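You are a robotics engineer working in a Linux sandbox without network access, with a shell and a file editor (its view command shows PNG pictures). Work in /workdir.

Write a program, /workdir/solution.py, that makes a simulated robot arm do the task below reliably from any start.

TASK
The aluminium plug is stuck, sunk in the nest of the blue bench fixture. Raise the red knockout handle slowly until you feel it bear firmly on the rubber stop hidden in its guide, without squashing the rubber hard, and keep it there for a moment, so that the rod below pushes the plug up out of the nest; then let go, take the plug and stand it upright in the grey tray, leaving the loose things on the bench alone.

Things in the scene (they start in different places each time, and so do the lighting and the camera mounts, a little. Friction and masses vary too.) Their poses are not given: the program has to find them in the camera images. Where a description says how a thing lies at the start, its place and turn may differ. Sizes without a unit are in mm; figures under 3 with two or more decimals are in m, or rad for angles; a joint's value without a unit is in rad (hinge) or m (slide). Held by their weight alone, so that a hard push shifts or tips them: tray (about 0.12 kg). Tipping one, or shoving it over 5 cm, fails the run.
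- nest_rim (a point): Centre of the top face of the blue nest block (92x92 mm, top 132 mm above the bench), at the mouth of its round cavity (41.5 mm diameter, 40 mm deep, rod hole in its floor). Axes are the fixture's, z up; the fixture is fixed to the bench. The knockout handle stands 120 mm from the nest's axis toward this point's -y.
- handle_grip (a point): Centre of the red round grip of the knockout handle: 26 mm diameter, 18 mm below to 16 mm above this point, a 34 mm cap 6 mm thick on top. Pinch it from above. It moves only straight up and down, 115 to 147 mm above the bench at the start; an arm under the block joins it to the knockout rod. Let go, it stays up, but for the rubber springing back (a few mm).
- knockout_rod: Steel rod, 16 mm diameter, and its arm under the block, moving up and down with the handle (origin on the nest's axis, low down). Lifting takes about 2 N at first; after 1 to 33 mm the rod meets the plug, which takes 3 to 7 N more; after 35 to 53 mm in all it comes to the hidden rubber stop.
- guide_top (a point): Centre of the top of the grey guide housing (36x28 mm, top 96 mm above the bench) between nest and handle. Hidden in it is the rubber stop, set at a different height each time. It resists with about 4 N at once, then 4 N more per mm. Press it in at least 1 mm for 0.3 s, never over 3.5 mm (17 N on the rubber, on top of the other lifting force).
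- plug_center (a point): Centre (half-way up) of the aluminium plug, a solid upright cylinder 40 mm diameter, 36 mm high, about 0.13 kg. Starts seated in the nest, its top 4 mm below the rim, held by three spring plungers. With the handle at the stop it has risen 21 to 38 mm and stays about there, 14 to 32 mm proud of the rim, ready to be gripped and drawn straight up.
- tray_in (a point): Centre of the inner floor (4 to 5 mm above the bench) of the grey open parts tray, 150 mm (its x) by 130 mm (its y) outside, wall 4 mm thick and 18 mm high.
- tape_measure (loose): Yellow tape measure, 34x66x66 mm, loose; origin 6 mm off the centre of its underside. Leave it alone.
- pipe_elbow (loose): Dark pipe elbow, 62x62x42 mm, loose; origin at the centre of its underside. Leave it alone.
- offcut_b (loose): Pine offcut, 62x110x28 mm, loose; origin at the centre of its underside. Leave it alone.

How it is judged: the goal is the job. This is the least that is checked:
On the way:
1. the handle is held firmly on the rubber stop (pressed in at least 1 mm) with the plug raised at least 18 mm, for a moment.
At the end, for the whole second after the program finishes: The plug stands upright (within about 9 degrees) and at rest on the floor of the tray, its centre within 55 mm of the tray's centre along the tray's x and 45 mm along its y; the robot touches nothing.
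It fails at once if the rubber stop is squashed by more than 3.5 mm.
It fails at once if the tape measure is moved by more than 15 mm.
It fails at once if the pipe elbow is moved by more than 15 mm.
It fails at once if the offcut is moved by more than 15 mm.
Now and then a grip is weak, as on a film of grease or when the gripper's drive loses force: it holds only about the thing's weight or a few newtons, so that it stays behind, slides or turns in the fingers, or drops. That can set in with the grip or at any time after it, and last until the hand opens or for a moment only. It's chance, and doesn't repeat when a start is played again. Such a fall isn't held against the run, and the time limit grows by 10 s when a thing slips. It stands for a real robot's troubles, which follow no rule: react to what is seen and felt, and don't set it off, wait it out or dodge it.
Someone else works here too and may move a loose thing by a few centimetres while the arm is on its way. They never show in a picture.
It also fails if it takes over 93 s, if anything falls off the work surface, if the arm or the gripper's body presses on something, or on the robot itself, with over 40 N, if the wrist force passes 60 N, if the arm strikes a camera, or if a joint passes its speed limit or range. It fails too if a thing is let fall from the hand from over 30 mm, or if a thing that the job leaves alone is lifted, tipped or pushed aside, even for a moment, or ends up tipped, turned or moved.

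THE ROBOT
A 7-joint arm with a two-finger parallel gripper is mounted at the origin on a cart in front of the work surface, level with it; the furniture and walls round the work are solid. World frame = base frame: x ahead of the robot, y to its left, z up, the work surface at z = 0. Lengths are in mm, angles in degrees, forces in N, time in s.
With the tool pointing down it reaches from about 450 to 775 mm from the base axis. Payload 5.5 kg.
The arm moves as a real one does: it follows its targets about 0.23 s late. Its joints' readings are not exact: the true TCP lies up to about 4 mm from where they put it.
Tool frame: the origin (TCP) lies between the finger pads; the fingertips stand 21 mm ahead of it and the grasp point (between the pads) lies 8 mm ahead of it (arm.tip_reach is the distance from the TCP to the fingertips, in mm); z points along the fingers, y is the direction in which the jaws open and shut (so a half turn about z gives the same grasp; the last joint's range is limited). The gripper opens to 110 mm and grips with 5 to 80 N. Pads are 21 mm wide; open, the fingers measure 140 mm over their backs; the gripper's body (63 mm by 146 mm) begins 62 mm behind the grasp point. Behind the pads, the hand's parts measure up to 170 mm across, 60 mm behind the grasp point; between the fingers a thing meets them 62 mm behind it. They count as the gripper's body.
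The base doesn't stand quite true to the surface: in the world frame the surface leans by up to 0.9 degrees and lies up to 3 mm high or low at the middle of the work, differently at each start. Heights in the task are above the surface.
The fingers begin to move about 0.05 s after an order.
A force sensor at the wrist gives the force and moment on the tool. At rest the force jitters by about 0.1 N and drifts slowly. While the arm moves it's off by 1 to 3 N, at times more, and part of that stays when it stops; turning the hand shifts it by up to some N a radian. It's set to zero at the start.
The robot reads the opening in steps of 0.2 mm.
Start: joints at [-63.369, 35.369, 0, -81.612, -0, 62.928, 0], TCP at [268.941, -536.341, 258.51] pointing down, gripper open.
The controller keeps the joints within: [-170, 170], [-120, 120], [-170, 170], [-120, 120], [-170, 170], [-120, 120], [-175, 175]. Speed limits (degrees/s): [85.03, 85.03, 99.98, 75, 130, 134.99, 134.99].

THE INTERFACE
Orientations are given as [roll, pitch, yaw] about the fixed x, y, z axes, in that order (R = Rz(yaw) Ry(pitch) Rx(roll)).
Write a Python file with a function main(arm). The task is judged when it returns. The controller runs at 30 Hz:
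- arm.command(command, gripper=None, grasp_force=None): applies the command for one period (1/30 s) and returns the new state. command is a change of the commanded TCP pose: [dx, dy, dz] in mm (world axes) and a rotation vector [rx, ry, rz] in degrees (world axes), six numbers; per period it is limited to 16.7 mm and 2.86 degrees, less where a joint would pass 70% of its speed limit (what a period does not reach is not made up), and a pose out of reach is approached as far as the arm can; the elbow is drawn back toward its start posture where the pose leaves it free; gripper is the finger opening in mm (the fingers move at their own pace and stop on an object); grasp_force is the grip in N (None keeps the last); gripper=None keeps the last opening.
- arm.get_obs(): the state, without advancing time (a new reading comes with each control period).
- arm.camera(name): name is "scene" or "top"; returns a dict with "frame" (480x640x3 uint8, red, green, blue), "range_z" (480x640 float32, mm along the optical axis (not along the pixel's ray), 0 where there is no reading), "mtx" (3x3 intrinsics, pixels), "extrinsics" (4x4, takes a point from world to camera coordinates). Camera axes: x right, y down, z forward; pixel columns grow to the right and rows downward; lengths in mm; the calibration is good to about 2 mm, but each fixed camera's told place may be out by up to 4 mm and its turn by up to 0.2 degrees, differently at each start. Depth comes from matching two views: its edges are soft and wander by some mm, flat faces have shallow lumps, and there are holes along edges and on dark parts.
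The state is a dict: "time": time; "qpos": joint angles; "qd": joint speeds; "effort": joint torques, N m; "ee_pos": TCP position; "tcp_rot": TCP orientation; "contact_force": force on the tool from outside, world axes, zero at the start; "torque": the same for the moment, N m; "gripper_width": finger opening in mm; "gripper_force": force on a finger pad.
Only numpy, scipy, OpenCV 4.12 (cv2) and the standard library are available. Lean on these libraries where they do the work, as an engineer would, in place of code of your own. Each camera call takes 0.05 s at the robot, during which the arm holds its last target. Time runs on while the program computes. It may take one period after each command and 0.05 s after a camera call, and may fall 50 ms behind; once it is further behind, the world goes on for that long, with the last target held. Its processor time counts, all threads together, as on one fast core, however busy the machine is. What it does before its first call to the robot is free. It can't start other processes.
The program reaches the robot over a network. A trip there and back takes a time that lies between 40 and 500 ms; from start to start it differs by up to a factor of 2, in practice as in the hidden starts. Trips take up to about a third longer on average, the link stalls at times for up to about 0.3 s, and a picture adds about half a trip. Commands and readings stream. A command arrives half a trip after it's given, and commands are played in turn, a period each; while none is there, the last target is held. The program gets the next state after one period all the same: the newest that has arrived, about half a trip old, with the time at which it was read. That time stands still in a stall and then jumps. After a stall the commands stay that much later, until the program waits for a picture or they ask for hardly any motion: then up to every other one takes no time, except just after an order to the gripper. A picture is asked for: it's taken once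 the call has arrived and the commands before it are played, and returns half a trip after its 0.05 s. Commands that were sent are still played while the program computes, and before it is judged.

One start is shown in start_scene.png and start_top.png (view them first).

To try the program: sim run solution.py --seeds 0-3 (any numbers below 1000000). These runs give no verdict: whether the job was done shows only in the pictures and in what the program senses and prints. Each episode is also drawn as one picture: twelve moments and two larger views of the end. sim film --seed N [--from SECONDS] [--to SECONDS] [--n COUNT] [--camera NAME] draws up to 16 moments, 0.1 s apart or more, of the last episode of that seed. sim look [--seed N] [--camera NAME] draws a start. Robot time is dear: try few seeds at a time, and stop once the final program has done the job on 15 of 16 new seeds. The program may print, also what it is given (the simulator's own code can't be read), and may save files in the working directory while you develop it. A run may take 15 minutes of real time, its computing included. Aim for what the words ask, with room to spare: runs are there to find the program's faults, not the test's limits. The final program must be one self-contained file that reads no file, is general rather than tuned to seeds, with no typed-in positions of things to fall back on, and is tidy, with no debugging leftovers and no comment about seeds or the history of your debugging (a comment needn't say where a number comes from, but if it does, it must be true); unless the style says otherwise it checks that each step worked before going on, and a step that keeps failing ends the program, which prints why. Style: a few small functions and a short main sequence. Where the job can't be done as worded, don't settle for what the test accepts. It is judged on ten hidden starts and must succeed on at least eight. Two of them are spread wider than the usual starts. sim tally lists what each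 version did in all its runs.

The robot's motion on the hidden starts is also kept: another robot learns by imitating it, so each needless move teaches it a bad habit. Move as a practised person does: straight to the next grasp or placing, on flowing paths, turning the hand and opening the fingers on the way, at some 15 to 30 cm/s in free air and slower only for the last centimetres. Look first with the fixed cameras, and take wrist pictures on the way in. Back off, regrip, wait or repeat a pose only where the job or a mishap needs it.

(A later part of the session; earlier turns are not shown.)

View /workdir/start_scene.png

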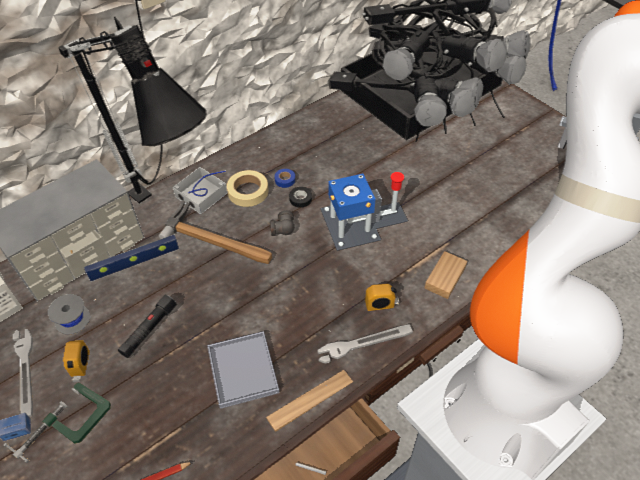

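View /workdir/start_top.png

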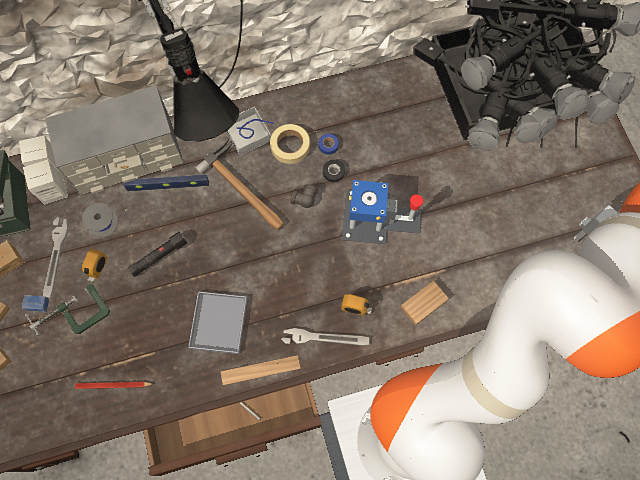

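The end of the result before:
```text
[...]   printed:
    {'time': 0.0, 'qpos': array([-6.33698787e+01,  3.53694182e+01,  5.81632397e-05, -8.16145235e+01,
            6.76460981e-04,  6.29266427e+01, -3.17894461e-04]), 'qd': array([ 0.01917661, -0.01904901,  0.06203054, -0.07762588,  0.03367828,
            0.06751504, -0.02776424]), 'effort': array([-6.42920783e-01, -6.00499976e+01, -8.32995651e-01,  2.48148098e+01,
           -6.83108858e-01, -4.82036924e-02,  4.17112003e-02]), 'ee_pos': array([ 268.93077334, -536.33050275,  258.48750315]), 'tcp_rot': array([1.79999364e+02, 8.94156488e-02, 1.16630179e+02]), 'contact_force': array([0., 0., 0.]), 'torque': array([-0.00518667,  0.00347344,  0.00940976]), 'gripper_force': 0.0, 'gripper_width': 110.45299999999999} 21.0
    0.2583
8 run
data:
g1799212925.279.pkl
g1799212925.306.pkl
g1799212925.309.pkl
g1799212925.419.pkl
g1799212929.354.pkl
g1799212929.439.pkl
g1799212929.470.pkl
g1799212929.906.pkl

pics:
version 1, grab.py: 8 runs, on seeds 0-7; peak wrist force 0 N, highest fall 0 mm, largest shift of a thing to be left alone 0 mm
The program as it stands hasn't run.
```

```bash
cd /workdir; cat > v.py <<'E'
import pickle,glob,numpy as np,cv2
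np.set_printoptions(precision=3,suppress=True)
D=[pickle.load(open(f,'rb')) for f in sorted(glob.glob('data/g*.pkl'))]
def cloud(c):
    K=c['mtx'];z=c['range_z'];v,u=np.mgrid[:480,:640]
    p=np.dstack([(u-K[0,2])/K[0,0]*z,(v-K[1,2])/K[1,1]*z,z]);T=np.linalg.inv(c['extrinsics'])
    return p@T[:3,:3].T+T[:3,3]
if __name__=="__main__":
  for n in('top','scene'):
    print(D[0][n].keys(),D[0][n]['mtx'])
    for d in D[:3]: print(np.linalg.inv(d[n]['extrinsics']))
    im=[d[n]['frame'][...,::-1] for d in D]
    cv2.imwrite(f'all_{n}.png',np.vstack([np.hstack(im[i:i+3]+[im[0]*0]*(3-len(im[i:i+3]))) for i in(0,3,6)]))
E
python3 v.py
```

View /workdir/all_top.png

View /workdir/all_scene.png

```text
dict_keys(['frame', 'range_z', 'mtx', 'extrinsics']) [[648.966   0.    320.649]
 [  0.    648.966 245.436]
 [  0.      0.      1.   ]]
[[  -0.309   -0.902    0.302    1.136]
 [  -0.951    0.296   -0.088  213.872]
 [  -0.01    -0.314   -0.949 1678.74 ]
 [   0.       0.       0.       1.   ]]
[[  -0.3     -0.905    0.301   24.39 ]
 [  -0.954    0.287   -0.089  225.746]
 [  -0.006   -0.314   -0.949 1672.992]
 [   0.       0.       0.       1.   ]]
[[  -0.328   -0.896    0.298    6.255]
 [  -0.945    0.318   -0.082  204.08 ]
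 [  -0.021   -0.309   -0.951 1692.145]
 [   0.       0.       0.       1.   ]]
dict_keys(['frame', 'range_z', 'mtx', 'extrinsics']) [[614.583   0.    318.269]
 [  0.    614.583 247.488]
 [  0.      0.      1.   ]]
[[  -0.607   -0.612    0.506 -217.043]
 [  -0.795    0.465   -0.39   631.998]
 [   0.003   -0.639   -0.769 1208.523]
 [   0.       0.       0.       1.   ]]
[[  -0.656   -0.578    0.486 -203.533]
 [  -0.754    0.522   -0.398  617.829]
 [  -0.024   -0.627   -0.778 1211.978]
 [   0.       0.       0.       1.   ]]
[[  -0.627   -0.602    0.495 -211.085]
 [  -0.779    0.491   -0.389  613.353]
 [  -0.009   -0.629   -0.777 1218.306]
 [   0.       0.       0.       1.   ]]
```

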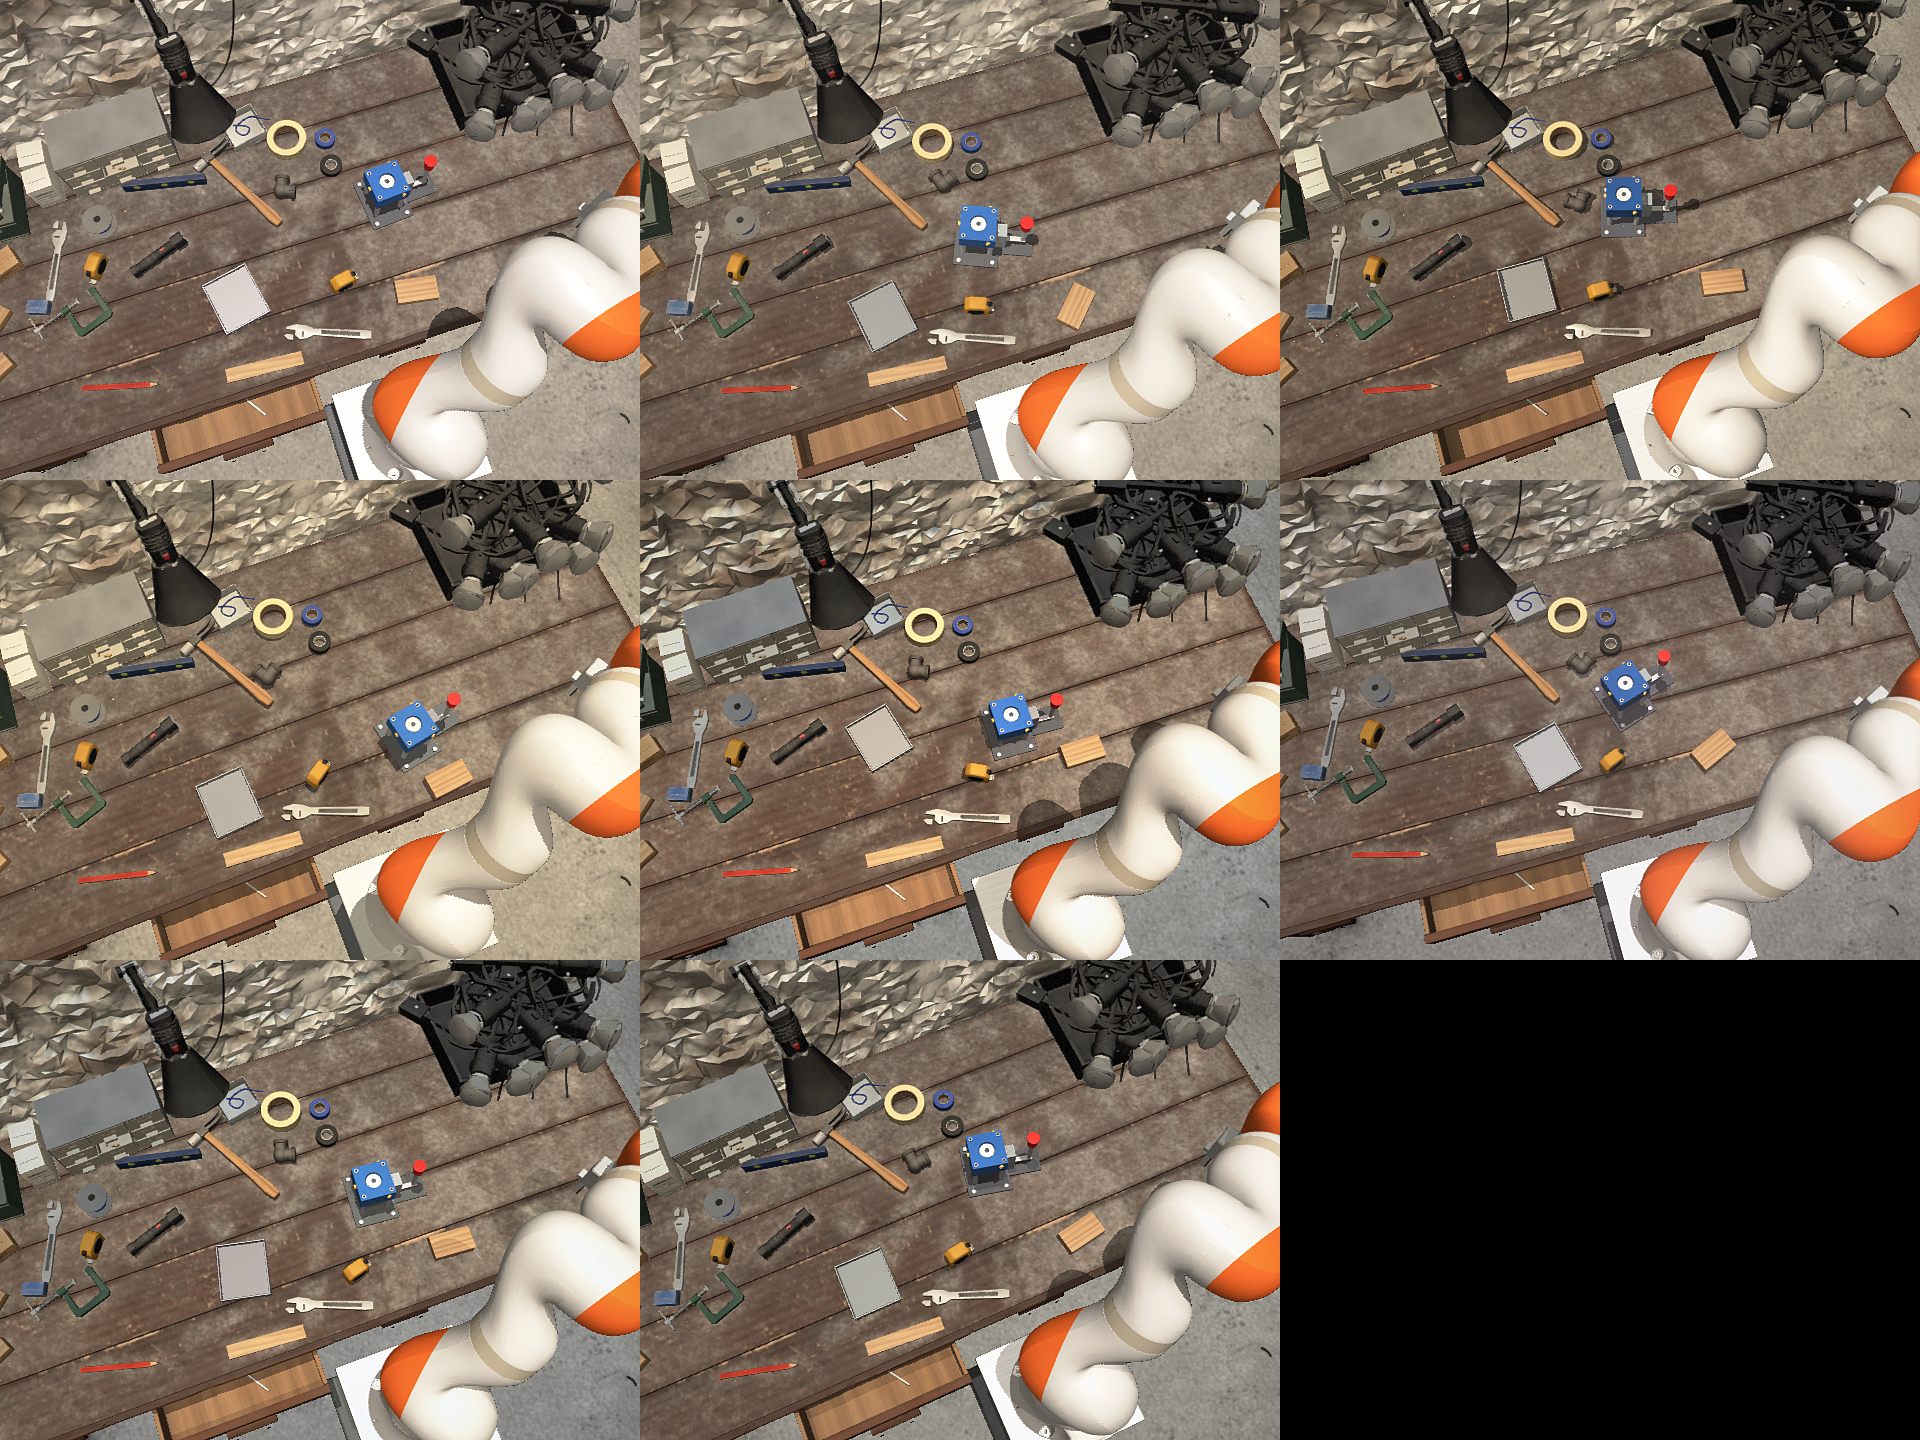

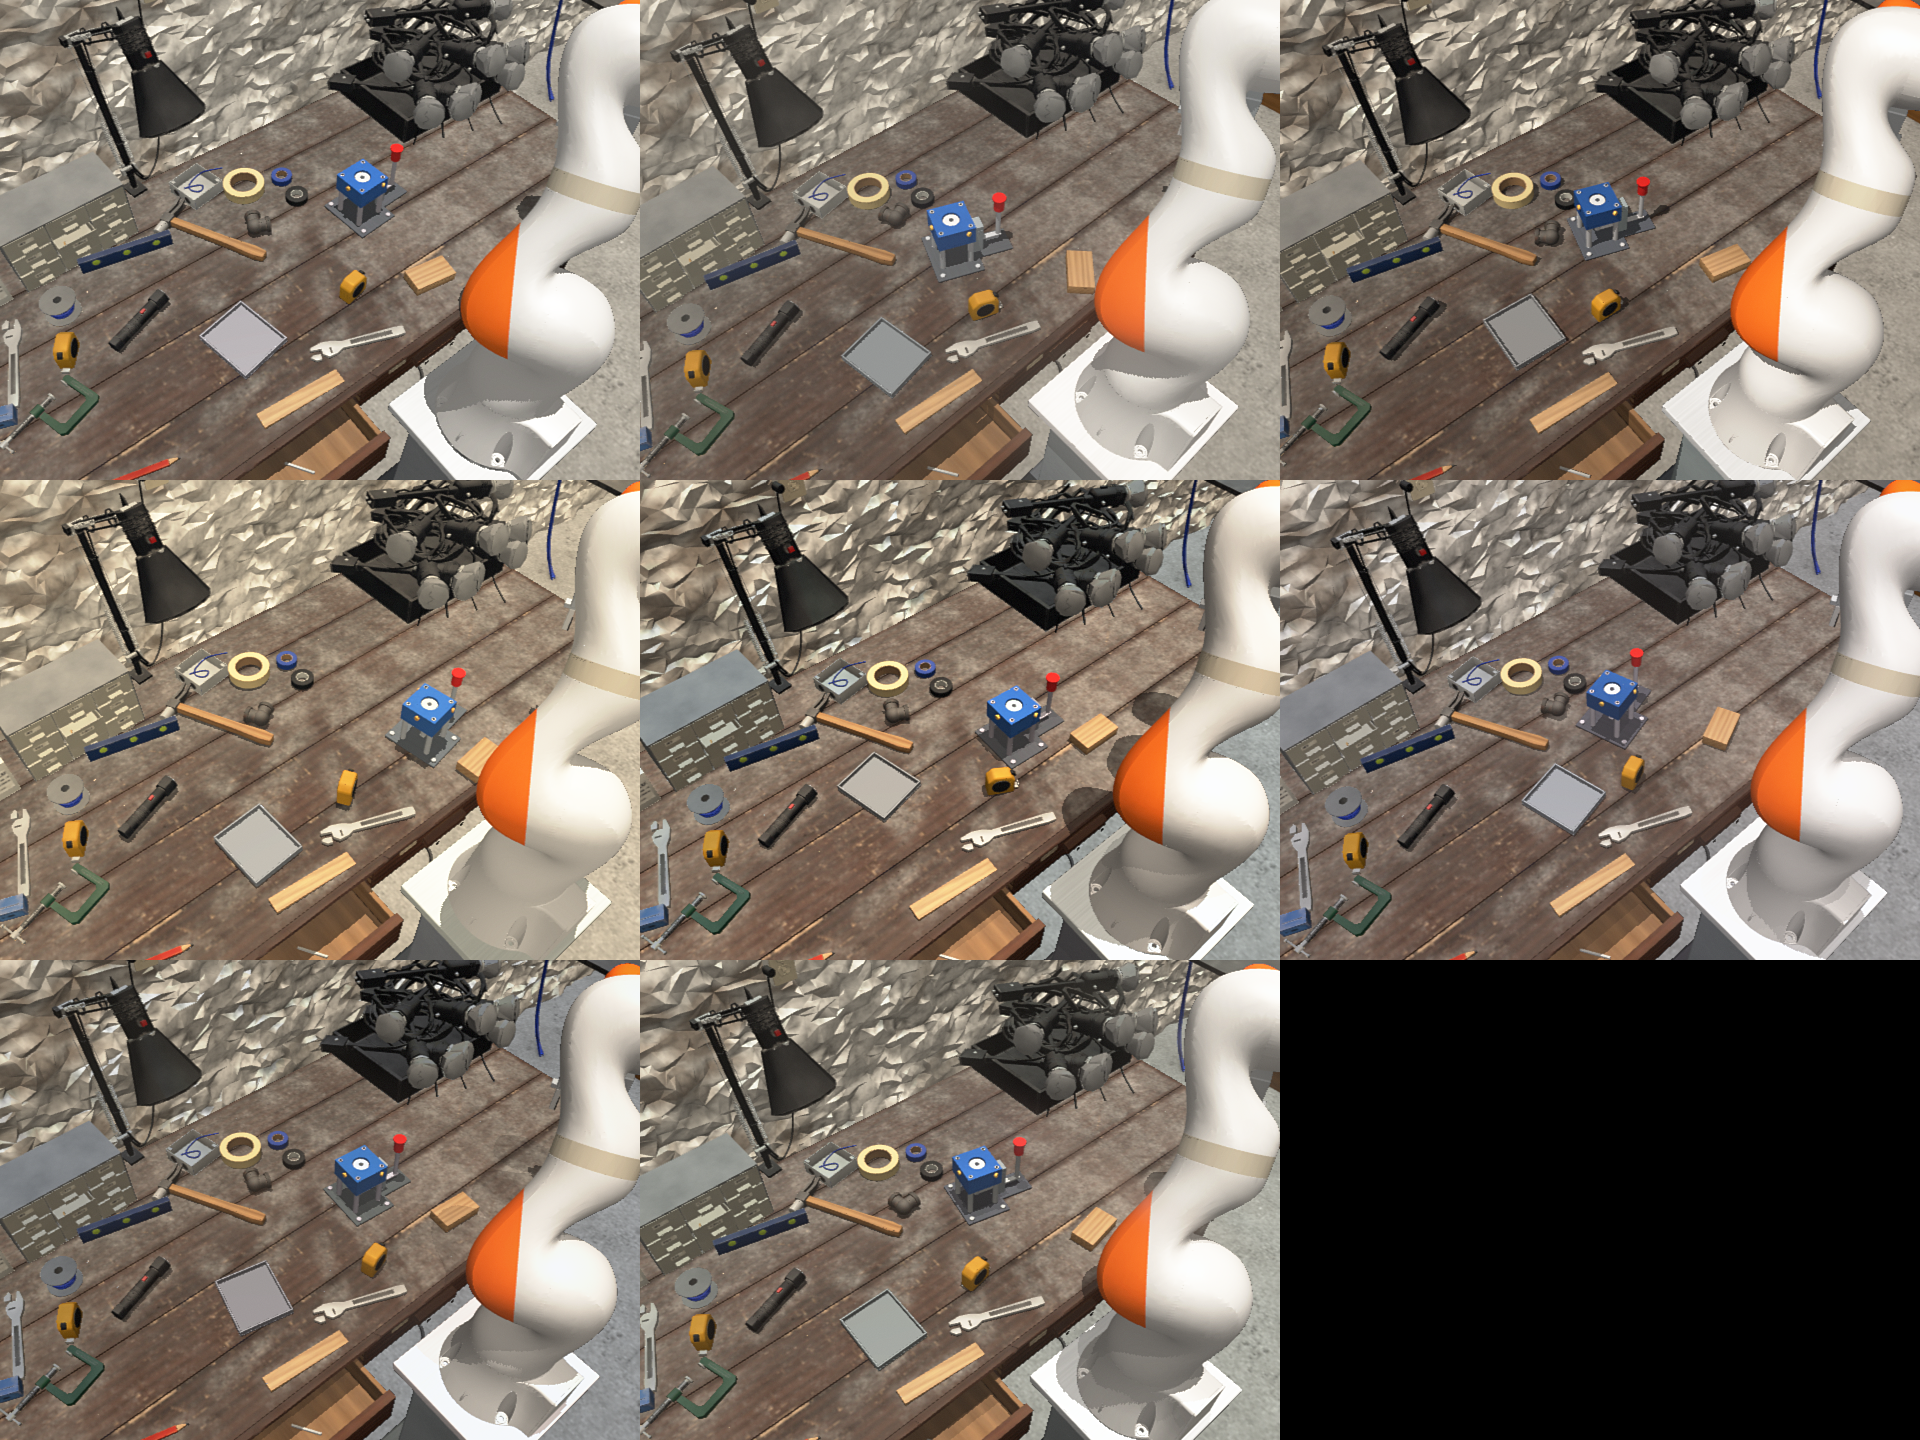

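```bash
cd /workdir; cat > v2.py <<'E'
from v import *
rows=[]
for i,n,(u,v),(a,b) in[(0,'top',(400,190),(236,298)),(0,'scene',(370,185),(243,338)),(2,'top',(355,200),(248,290)),(2,'scene',(330,210),(245,330))]:
    c=D[i][n];P=cloud(c);r=[]
    for (uu,vv),hi in(((u,v),180),((a,b),30)):
        s=np.s_[vv-58:vv+58,uu-58:uu+58]
        z=cv2.applyColorMap(np.clip((P[s][...,2]+10)/(hi+10)*255,0,255).astype('u1'),cv2.COLORMAP_TURBO);z[c['range_z'][s]==0]=0
        r+=[c['frame'][s][...,::-1],z]
    rows.append(cv2.resize(np.hstack(r),None,fx=4,fy=4,interpolation=0))
cv2.imwrite('z.png',np.vstack(rows))
E
python3 v2.py
```

View /workdir/z.png

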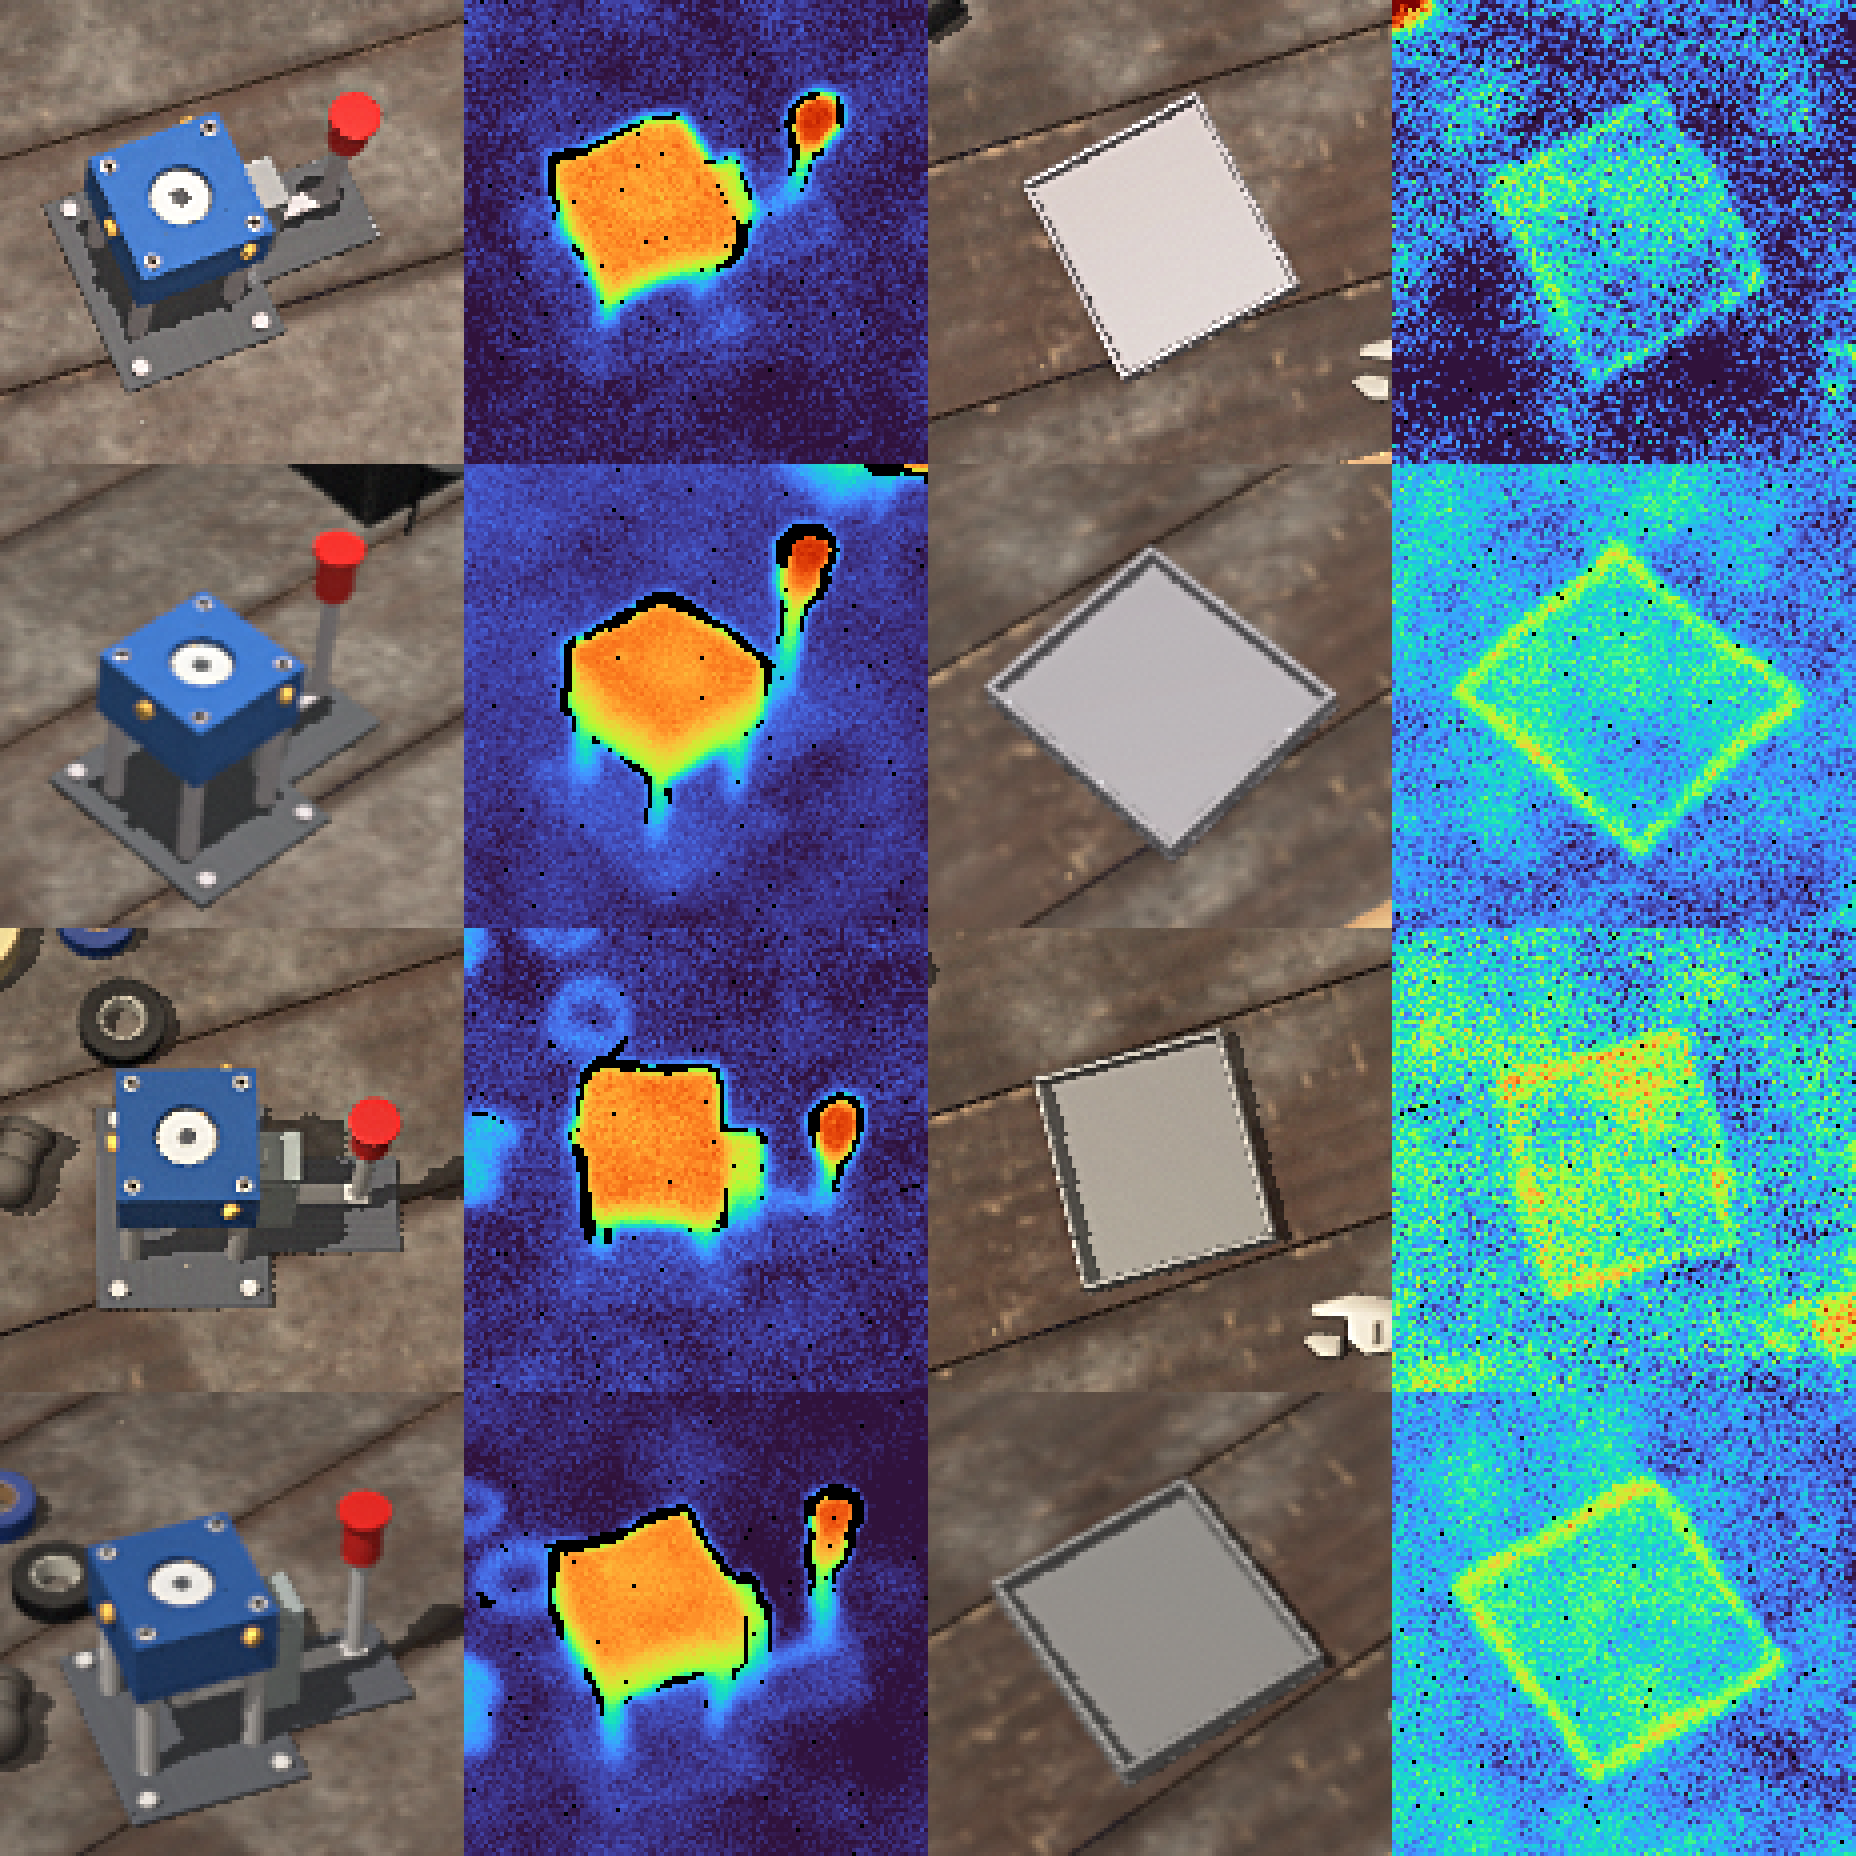

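```bash
cd /workdir; cat > v3.py <<'E'
from v import *
from scipy import ndimage as ni
def ray(c,uv):
    T=np.linalg.inv(c['extrinsics']);d=T[:3,:3]@np.linalg.solve(c['mtx'],[*uv,1]);return T[:3,3],d/np.linalg.norm(d)
def tri(rs):
    A=sum(np.eye(3)-np.outer(d,d) for o,d in rs);b=sum((np.eye(3)-np.outer(d,d))@o for o,d in rs);p=np.linalg.solve(A,b)
    return p,np.linalg.norm(np.cross(p-rs[0][0],rs[0][1]))*2
def at(r,z): return r[0]+r[1]*(z-r[0][2])/r[1][2]
np.set_printoptions(precision=1)
for d in D:
    R=[];H=[]
    for n in('top','scene'):
        c=d[n];P=cloud(c);hsv=cv2.cvtColor(c['frame'],cv2.COLOR_RGB2HSV)
        w=(P[...,0]>330)&(P[...,0]<800)&(abs(P[...,1])<450)&(c['range_z']>0)
        Q=P[w&(abs(P[...,2])<20)];k=np.ones(len(Q),bool);A=np.c_[Q[:,0]-550,Q[:,1],np.ones(len(Q))]
        for _ in range(5):
            pl=np.linalg.lstsq(A[k],Q[k,2],rcond=None)[0];r=Q[:,2]-A@pl;k=abs(r)<2*r[k].std()+1
        h=P[...,2]-(pl[0]*(P[...,0]-550)+pl[1]*P[...,1]+pl[2])
        blue=(abs(hsv[...,0].astype(int)-108)<12)&(hsv[...,1]>110)
        l,m=ni.label(blue);b=l==1+np.argmax(ni.sum(w&(h>110)&(h<150),l,range(1,m+1)))
        f=ni.binary_fill_holes(b);l,m=ni.label(f&~b);pg=l==1+np.argmax(np.bincount(l.ravel())[1:])
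        uv=ni.center_of_mass(pg)[::-1];R.append(ray(c,uv))
        top=b&(hsv[...,2]>0.8*np.percentile(hsv[...,2][b],80))
        red=((hsv[...,0]<7)|(hsv[...,0]>172))&(hsv[...,1]>150)
        l,m=ni.label(red);rd=l==1+np.argmax(ni.sum(w&(h>100)&(h<220),l,range(1,m+1)))
        cap=rd&(hsv[...,2]>0.82*np.percentile(hsv[...,2][rd],90));H.append(ray(c,ni.center_of_mass(cap)[::-1]))
        pn=at(R[-1],130);zb=pl[0]*(pn[0]-550)+pl[1]*pn[1]+pl[2]
        print(n.ljust(6),'tilt',np.round(np.degrees(pl[:2]),2).tolist(),'z0 %.1f zb %.1f'%(pl[2],zb),'rimdepth %.1f'%np.median(P[ni.binary_erosion(top,iterations=2)&w][:,2]),'at130',pn,'own',at(R[-1],zb+130),'capz %.1f'%np.median(P[ni.binary_erosion(cap,iterations=2)&w][:,2]),cap.sum())
    a,b=tri(R),tri(H);print('   tri',a[0],round(a[1],1),b[0],round(b[1],1),'dist %.1f'%np.linalg.norm((a[0]-b[0])[:2]),'dz %.1f'%(b[0]-a[0])[2])
E
python3 v3.py
```

```text
top    tilt [0.79, 0.08] z0 -5.1 zb -4.5 rimdepth 128.9 at130 [ 609.1 -147.6  130. ] own [ 610.9 -148.7  125.5] capz 152.0 118
scene  tilt [0.88, 0.2] z0 -1.7 zb -1.2 rimdepth 130.6 at130 [ 611.9 -144.2  130. ] own [ 612.9 -145.1  128.8] capz 154.1 87
   tri [ 611.9 -147.   127.6] 4.2 [ 619.2 -267.   155.3] 3.7 dist 120.2 dz 27.7
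top    tilt [-0.2, 0.54] z0 2.1 zb 2.3 rimdepth 133.2 at130 [556.6  21.3 130. ] own [555.8  21.6 132.3] capz 160.0 131
scene  tilt [-0.34, 0.78] z0 -2.3 zb -2.0 rimdepth 130.0 at130 [547.6  22.4 130. ] own [548.9  21.3 128. ] capz 158.4 110
   tri [557.8  18.  119.1] 6.1 [511.9 -94.1 151.5] 6.3 dist 121.2 dz 32.4
top    tilt [0.09, 0.7] z0 -1.2 zb -1.5 rimdepth 130.7 at130 [610.2 -32.7 130. ] own [610.8 -33.  128.5] capz 147.2 116
scene  tilt [0.24, 0.87] z0 -4.9 zb -5.0 rimdepth 128.1 at130 [601.4 -23.6 130. ] own [605.2 -26.6 125. ] capz 142.5 97
   tri [618.4 -36.4 107.8] 0.9 [ 578.2 -150.6  130.4] 1.3 dist 121.1 dz 22.6
top    tilt [-0.99, 0.18] z0 -5.0 zb -2.9 rimdepth 128.6 at130 [ 404.1 -150.3  130. ] own [ 404.7 -151.   127.1] capz 137.0 134
scene  tilt [-0.97, 0.15] z0 -3.8 zb -1.8 rimdepth 128.8 at130 [ 408.2 -151.6  130. ] own [ 409.1 -152.9  128.2] capz 139.3 112
   tri [ 404.  -148.2  135.5] 2.8 [ 425.5 -266.1  147.5] 3.0 dist 119.8 dz 12.1
top    tilt [0.05, 0.76] z0 -7.0 zb -7.9 rimdepth 123.7 at130 [493.1 -66.9 130. ] own [495.6 -68.2 122.1] capz 140.4 123
scene  tilt [-0.09, 0.64] z0 0.7 zb 0.1 rimdepth 132.1 at130 [499.1 -64.8 130. ] own [499.  -64.8 130.1] capz 142.1 106
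   tri [495.  -64.9 132. ] 6.0 [ 489.  -184.3  153.7] 5.8 dist 119.6 dz 21.7
top    tilt [-0.54, 0.05] z0 6.4 zb 6.0 rimdepth 138.4 at130 [588.6 -29.8 130. ] own [586.4 -28.9 136. ] capz 153.9 117
scene  tilt [-0.42, 0.11] z0 5.5 zb 5.1 rimdepth 135.7 at130 [591.1 -28.1 130. ] own [587.6 -25.  135.1] capz 153.0 92
   tri [590.1 -29.1 129.5] 3.0 [ 626.8 -143.3  152.5] 2.6 dist 120.0 dz 23.0
top    tilt [-0.6, -0.07] z0 1.2 zb 1.5 rimdepth 131.8 at130 [534.8 -87.6 130. ] own [534.4 -87.3 131.5] capz 146.8 123
scene  tilt [-0.68, -0.18] z0 1.2 zb 1.6 rimdepth 132.4 at130 [542.9 -88.4 130. ] own [541.8 -87.3 131.6] capz 148.6 95
   tri [534.7 -84.2 138.4] 6.0 [ 524.1 -201.9  160.6] 5.9 dist 118.1 dz 22.2
top    tilt [0.49, 0.83] z0 4.3 zb 3.7 rimdepth 134.0 at130 [604.7 -73.3 130. ] own [603.3 -72.6 133.7] capz 151.6 126
scene  tilt [0.34, 0.89] z0 1.3 zb 0.4 rimdepth 133.0 at130 [596.4 -72.  130. ] own [596.  -71.8 130.4] capz 149.4 94
   tri [606.2 -76.8 120.4] 5.5 [ 580.1 -194.9  141.7] 5.9 dist 120.9 dz 21.3
```

```bash
cd /workdir; cat > see.py <<'E'
import cv2
import numpy as np
from scipy import ndimage

DT = 1 / 30
RIM_HEIGHT, PLUG_SUNK, HANDLE_SPAN = 132.0, 4.0, 120.0
TRAY_FLOOR = 4.5


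class Failure(Exception):
    """A step that cannot be made to work."""


class View:
    """One picture, with each pixel's place in the world and its height above the bench."""

    def __init__(self, shot, bench=None):
        self.rgb = shot["frame"]
        self.hue, self.sat, self.val = cv2.split(cv2.cvtColor(self.rgb, cv2.COLOR_RGB2HSV))
        pose = np.linalg.inv(shot["extrinsics"])
        self.eye, self.to_ray = pose[:3, 3], pose[:3, :3] @ np.linalg.inv(shot["mtx"])
        self.xyz = cv2.transform(PIXELS * shot["range_z"][..., None], np.c_[self.to_ray, self.eye])
        x, y, _ = cv2.split(self.xyz)
        self.near = (shot["range_z"] > 0) & (x > 250) & (x * x + y * y < 850 ** 2)
        self.bench = self.fit_bench() if bench is None else bench
        self.height = cv2.transform(self.xyz, self.bench[None])

    def fit_bench(self):
        """The plane (a, b, 1, d) whose product with (x, y, z, 1) is the height above the bench."""
        points = self.xyz[self.near & (abs(self.xyz[..., 2]) < 25)][::7].astype(float)
        basis = np.c_[points[:, :2], np.ones(len(points))]
        keep = np.ones(len(points), bool)
        for _ in range(6):
            fit = np.linalg.lstsq(basis[keep], points[keep, 2], rcond=None)[0]
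            miss = points[:, 2] - basis @ fit
            keep = abs(miss) < 2.2 * miss[keep].std()
        return np.array([-fit[0], -fit[1], 1.0, -fit[2]])

    def on_level(self, mask, height):
        """Where the rays of the masked pixels meet the given height above the bench."""
        rays = PIXELS[mask] @ self.to_ray.T
        reach = (height - self.bench @ [*self.eye, 1]) / (rays @ self.bench[:3])
        return self.eye + rays * reach[:, None]

    def blob(self, mask, low, high):
        """The connected part of the mask with the most pixels in a band of heights, or None."""
        _, labels = cv2.connectedComponents(mask.astype(np.uint8))
        votes = np.bincount(labels[mask & self.near & (self.height > low) & (self.height < high)], minlength=1)
        return labels == votes.argmax() if votes.max() >= 25 else None


PIXELS = np.dstack([*np.meshgrid(np.arange(640), np.arange(480)), np.ones((480, 640))]).astype(np.float32)


def see_nest(view):
    """Centre of the nest's rim, from the seated plug's bright face within the blue block."""
    block = view.blob((view.hue > 95) & (view.hue < 122) & (view.sat > 100), RIM_HEIGHT - 15, RIM_HEIGHT + 15)
    if block is None:
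        return None
    face = view.blob(ndimage.binary_fill_holes(block) & ~block, RIM_HEIGHT - 20, RIM_HEIGHT + 15)
    if face is None:
        return None
    return view.on_level(face, RIM_HEIGHT - PLUG_SUNK / 2).mean(0) + [0, 0, PLUG_SUNK / 2]


def see_cap(view):
    """Centre of the top of the handle's red cap."""
    red = view.blob(((view.hue < 8) | (view.hue > 171)) & (view.sat > 140), 100, 225)
    if red is None:
        return None
    top = red & (view.val > 0.82 * np.percentile(view.val[red], 90))
    core = cv2.erode(top.astype(np.uint8), np.ones((3, 3)), iterations=2).astype(bool) & view.near
    return view.on_level(top, np.median(view.height[core])).mean(0) if core.any() else None


def see_tray(view):
    """Centre of the tray's floor: a plain grey rectangle of the right size just above the bench."""
    shade = np.log(cv2.GaussianBlur(view.val.astype(np.float32), (3, 3), 0) + 10)
    plain = (cv2.morphologyEx(shade, cv2.MORPH_GRADIENT, np.ones((3, 3))) < 0.025) & (view.sat < 75)
    plain = cv2.morphologyEx(plain.astype(np.uint8), cv2.MORPH_OPEN, np.ones((5, 5)))
    floor = view.blob(cv2.morphologyEx(plain, cv2.MORPH_CLOSE, np.ones((7, 7))) > 0, -10, 22)
    if floor is None:
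        return None
    points = view.on_level(floor, TRAY_FLOOR)
    centre, sides, _ = cv2.minAreaRect(points[:, :2].astype(np.float32))
    view.dbg=np.round(sorted(sides))
    if not (85 < min(sides) < 135 and 105 < max(sides) < 155):
        return None
    return np.array([*centre, points[:, 2].mean()])
E
cat > t.py <<'E'
from v import D
from see import *
import time
np.set_printoptions(precision=1,suppress=True)
for d in D:
  for n in d:
    t=time.time();v=View(d[n]);a,b,c=see_nest(v),see_cap(v),see_tray(v)
    print(n.ljust(6),a,b,round(np.linalg.norm((a-b)[:2]),1),round((b-a)[2],1),c,v.dbg,round(time.time()-t,3))
v=View(D[0]['top']);m=v.near&(v.height>70)
im=np.zeros((900,1600,3),'u1')
for n in D[0]:
  v=View(D[0][n]);m=(D[0][n]['range_z']>0)&(v.xyz[...,0]>0)&(v.xyz[...,0]<899)&(abs(v.xyz[...,1])<799);p=v.xyz[m];o=np.argsort(p[:,2]);p=p[o]
  col=cv2.applyColorMap(np.clip(p[:,2]/400*255,0,255).astype('u1')[:,None],cv2.COLORMAP_TURBO)[:,0]
  for a in(0,1):
   for b in(0,1): im[np.clip((899-p[:,0]).astype(int)+a,0,899),np.clip((800-p[:,1]).astype(int)+b,0,1599)]=col
cv2.circle(im,(800+536,899-269),85,(255,255,255));cv2.circle(im,(800,899),775,(255,255,255));cv2.imwrite('z.png',im)
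E
python3 t.py
```

View /workdir/z.png

```text
scene  [ 613.  -145.2  130.8] [ 621.8 -267.   154.2] 122.2 23.4 [466.9 320.3   2.3] [109. 128.] 0.021
top    [ 611.  -148.7  127.3] [ 618.4 -268.5  153.4] 120.0 26.1 [464.2 317.3  -1.5] [110. 128.] 0.016
scene  [549.   21.3 129.8] [504.1 -90.7 159. ] 120.7 29.2 [423.  322.8   6.6] [111. 128.] 0.015
top    [555.8  21.4 134.3] [511.8 -90.6 159.8] 120.3 25.5 [428.5 319.9   9.3] [109. 128.] 0.015
scene  [605.4 -26.9 126.7] [ 568.9 -142.5  142.5] 121.2 15.7 [479.6 288.4   3.2] [104. 125.] 0.014
top    [610.8 -33.3 130.5] [ 572.2 -146.2  148.2] 119.3 17.7 [483.7 283.8   6.2] [102. 124.] 0.014
scene  [ 409.8 -153.5  129.4] [ 430.8 -271.6  140.4] 119.9 11.0 [416.7 344.7   2.7] [108. 126.] 0.015
top    [ 404.5 -150.9  129.2] [ 426.5 -269.9  138.1] 121.0 8.9 [410.1 348.1   2.3] [108. 128.] 0.014
scene  [499.1 -64.9 132. ] [ 499.4 -192.3  141.8] 127.4 9.9 [589.6 278.1   8.3] [105. 125.] 0.014
top    [495.5 -68.2 123.9] [ 490.2 -188.8  141.9] 120.7 18.0 [586.  275.1   1. ] [106. 127.] 0.014
scene  [587.9 -25.3 137. ] [ 627.5 -142.3  153.2] 123.5 16.2 [481.6 215.7  11. ] [106. 125.] 0.014
top    [586.4 -28.9 138.1] [ 625.2 -143.7  154. ] 121.1 16.0 [478.9 214.2  11.9] [110. 126.] 0.014
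scene  [542.1 -87.3 133.5] [ 534.  -209.   149.7] 122.0 16.2 [465.7 299.9   5.7] [112. 125.] 0.014
top    [534.4 -87.3 133.4] [ 525.4 -206.9  148.6] 119.9 15.1 [460.  299.1   5.5] [107. 124.] 0.015
scene  [596.1 -71.6 132.5] [ 571.1 -189.8  150.4] 120.8 17.9 [428.6 338.3   9.8] [109. 127.] 0.014
top    [603.4 -72.6 135.5] [ 578.5 -190.2  152.6] 120.2 17.1 [433.3 337.1  12. ] [110. 128.] 0.014
```

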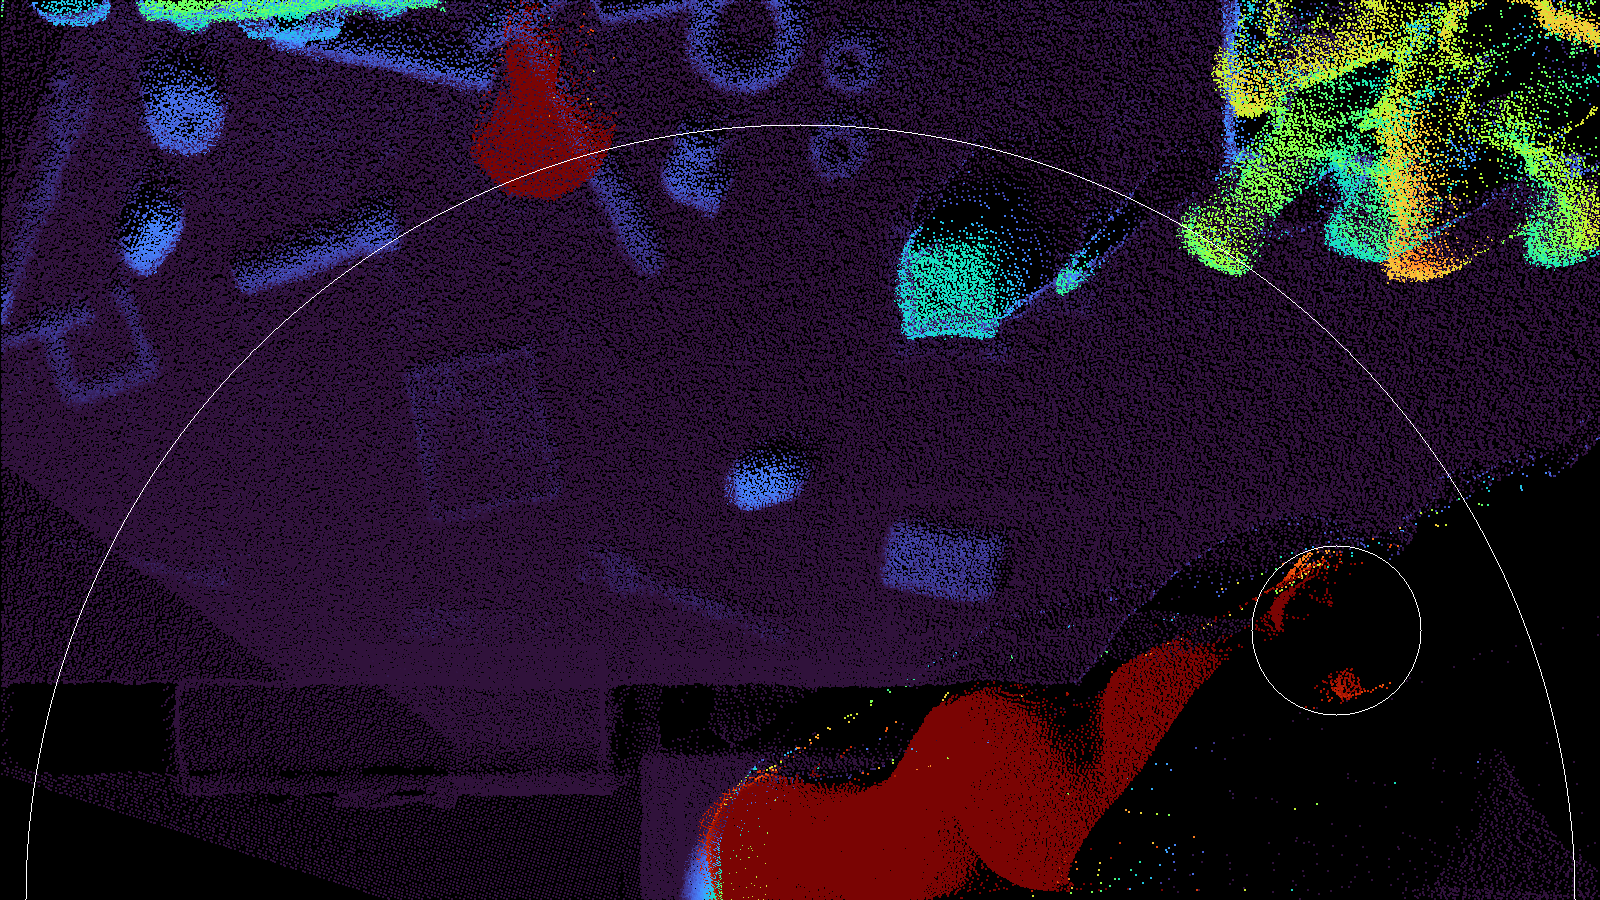

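```bash
cd /workdir; python3 - <<'E'
s=open('see.py').read()
a=s.index('def see_cap');b=s.index('def see_tray')
s=s[:a]+'''def see_cap(view):
    """Direction from the camera to the centre of the top of the handle's red cap."""
    red = view.blob(((view.hue < 8) | (view.hue > 171)) & (view.sat > 140), 100, 225)
    if red is None:
        return None
    ray = view.to_ray @ PIXELS[red & (view.val > 0.82 * np.percentile(view.val[red], 90))].mean(0)
    return ray / np.linalg.norm(ray)


'''+s[b:]
s=s.replace("from scipy import ndimage","from scipy import ndimage, optimize\nfrom scipy.spatial.transform import Rotation").replace("    view.dbg=np.round(sorted(sides))\n","")
open('see.py','w').write(s)
E
cat > mv.py <<'E'


def find_fixture(views):
    seen = [(view, see_nest(view), see_cap(view)) for view in views]
    seen = [s for s in seen if s[1] is not None and s[2] is not None]
    def misfit(offset):
        return np.concatenate([np.cross(nest + offset - view.eye, ray) for view, nest, ray in seen] + [[np.hypot(*offset[:2]) - HANDLE_SPAN]])
    fit = optimize.least_squares(misfit, [0, -HANDLE_SPAN, 20])
    nest = np.mean([s[1] for s in seen], 0)
    print('fit',nest,fit.x,fit.fun)
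    return nest, nest + fit.x

UP=np.array([0,0,1.])
class Hand:
    def __init__(self, arm):
        self.arm=arm; self.state=arm.get_obs(); self.log=[]; self.tag=''
        self.target=self.pos.copy(); self.turn=Rotation.from_euler("xyz",self.state["tcp_rot"],degrees=True)
    pos=property(lambda s:s.state["ee_pos"])
    force=property(lambda s:s.state["contact_force"])
    def step(self,move=(0,0,0),spin=(0,0,0),**grip):
        self.state=self.arm.command([*move,*np.degrees(spin)],**grip)
        self.target=self.target+move; self.turn=Rotation.from_rotvec(spin)*self.turn
        self.log.append((self.tag,self.target,self.state))
    def glide(self,legs,turn=None,**grip):
        pts=np.array([self.target]+[p for p,_ in legs])
        t=np.r_[0,np.cumsum(np.linalg.norm(np.diff(pts,axis=0),axis=1)/[v for _,v in legs])]
        ticks=np.arange(-7*DT,t[-1]+8*DT,DT)
        path=np.column_stack([np.interp(ticks,t,c) for c in pts.T]+[np.interp(ticks,[0,t[1]],[0,1])])
        path=ndimage.convolve1d(path,np.hanning(15)/7,axis=0,mode="nearest")
        spin=(turn*self.turn.inv()).as_rotvec() if turn is not None else np.zeros(3)
        for d in np.diff(path,axis=0): self.step(d[:3],spin*d[3],**grip)
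    def wait(self,s,**g):
        for _ in range(round(s/DT)): self.step(**g)

def run(h,arm):
    views=[View(arm.camera(n)) for n in("scene","top")]
    nest,cap=find_fixture(views); tray=np.mean([see_tray(v) for v in views],0)
    up=np.mean([v.bench[:3] for v in views],0)
    d=nest-cap;jaw=np.cross(d,up);jaw/=np.linalg.norm(jaw)
    R=Rotation.from_matrix(np.c_[np.cross(jaw,-up),jaw,-up])
    print(cap,tray,up,jaw)
    g=cap-up*(22+3-8)
    h.tag='go';h.glide([(cap+up*60,280),(cap+up*20,150),(g,70)],R,gripper=56)
    h.wait(.5);h.tag='close';zero=h.force.copy()
    def give():
        f=(h.force-zero)@jaw
        return jaw*np.clip(np.sign(f)*max(abs(f)-1.5,0)*.02,-.3,.3)
    for i in range(45): h.step(give(),gripper=0,grasp_force=10)
    h.tag='firm'
    for i in range(15): h.step(give(),grasp_force=50)
    h.tag='lift';z0=h.target[2]
    for i in range(400):
        v=15 if h.target[2]-z0<28 else 4
        if zero[2]-h.force[2]>13 or h.target[2]-z0>62:break
        h.step(give()+up*v*DT)
    h.tag='hold';h.wait(1.2)
    import pickle
    h.shots=[{n:arm.camera(n) for n in("scene","top")}]
    lift=h.target[2]-z0;print('lift',lift)
    h.tag='open';h.wait(.5,gripper=66)
    off=h.target-g-up*lift
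    p=nest+off+up*(21+5)
    top=cap[2]+lift+21+20
    h.tag='toplug';h.glide([(np.r_[h.target[:2],top+10],150),(np.r_[p[:2],top+10],200),(p+up*25,150),(p,50)])
    h.wait(.4);h.tag='close2';zero=h.force.copy()
    for i in range(35): h.step(give(),gripper=0,grasp_force=10)
    for i in range(10): h.step(give(),grasp_force=40)
    h.shots.append({n:arm.camera(n) for n in("scene","top")})
    h.tag='carry';q=h.target+up*55
    h.glide([(h.target+up*25,60),(q,150),(np.r_[tray[:2],150],280),(tray+up*65,150)])
    h.tag='place';h.wait(.3);zero=h.force.copy()
    h.shots.append({n:arm.camera(n) for n in("scene","top")})
    for i in range(150):
        if h.force[2]-zero[2]>3:break
        h.step(-up*12*DT)
    h.wait(.5);print('placed',h.pos,h.target,tray)
    h.tag='rel';h.wait(.4,gripper=66);h.glide([(h.target+up*100,200)]);h.wait(.3)
    h.shots.append({n:arm.camera(n) for n in("scene","top")})

def main(arm):
    import pickle
    np.set_printoptions(precision=2,suppress=True)
    h=Hand(arm);h.shots=[]
    try: run(h,arm)
    finally: pickle.dump((h.log,h.shots),open(f"/workdir/data/log{h.log[300][1][0]:.0f}.pkl","wb"))
E
cat see.py mv.py > dev.py; sim run dev.py --seeds 0-1; ls data pics; python3 -c "import matplotlib"
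```

```text
seed 0: stopped at 23.36 s: the force at the wrist passed 60 N (23.36 s)
  peaks (forces smoothed over 0.04 s; joint_speed as a share of its limit): {'wrist_N': 62.98, 'joint_speed': 0.44}
  printed:
    fit [552.37  21.34 132.07] [ -45.73 -110.97   30.63] [-0.05  0.09 -0.1   0.05 -0.11  0.04  0.02]
    [506.64 -89.62 162.7 ] [425.71 321.36   7.99] [ 0.   -0.01  1.  ] [ 0.92 -0.38 -0.01]
    lift 39.19999999999936
seed 1: stopped at 18.97 s: the force at the wrist passed 60 N (18.97 s)
  peaks (forces smoothed over 0.04 s; joint_speed as a share of its limit): {'wrist_N': 60.12, 'joint_speed': 0.35}
  printed:
    fit [ 407.18 -152.23  129.32] [  21.25 -118.22   10.89] [ 0.03  0.15 -0.11 -0.11 -0.2   0.04  0.12]
    [ 428.43 -270.45  140.2 ] [413.44 346.41   2.46] [ 0.01 -0.    1.  ] [ 0.98  0.18 -0.01]
    lift 53.69959731980914
seed 0 drawn, picture: /workdir/pics/film_10_0.png
seed 1 drawn, picture: /workdir/pics/film_10_1.png
2 run
data:
g1799212925.279.pkl
g1799212925.306.pkl
g1799212925.309.pkl
g1799212925.419.pkl
g1799212929.354.pkl
g1799212929.439.pkl
g1799212929.470.pkl
g1799212929.906.pkl
log429.pkl
log510.pkl

pics:
film_10_0.png
film_10_1.png
Traceback (most recent call last):
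  File "<string>", line 1, in <module>
    import matplotlib
ModuleNotFoundError: No module named 'matplotlib'
```

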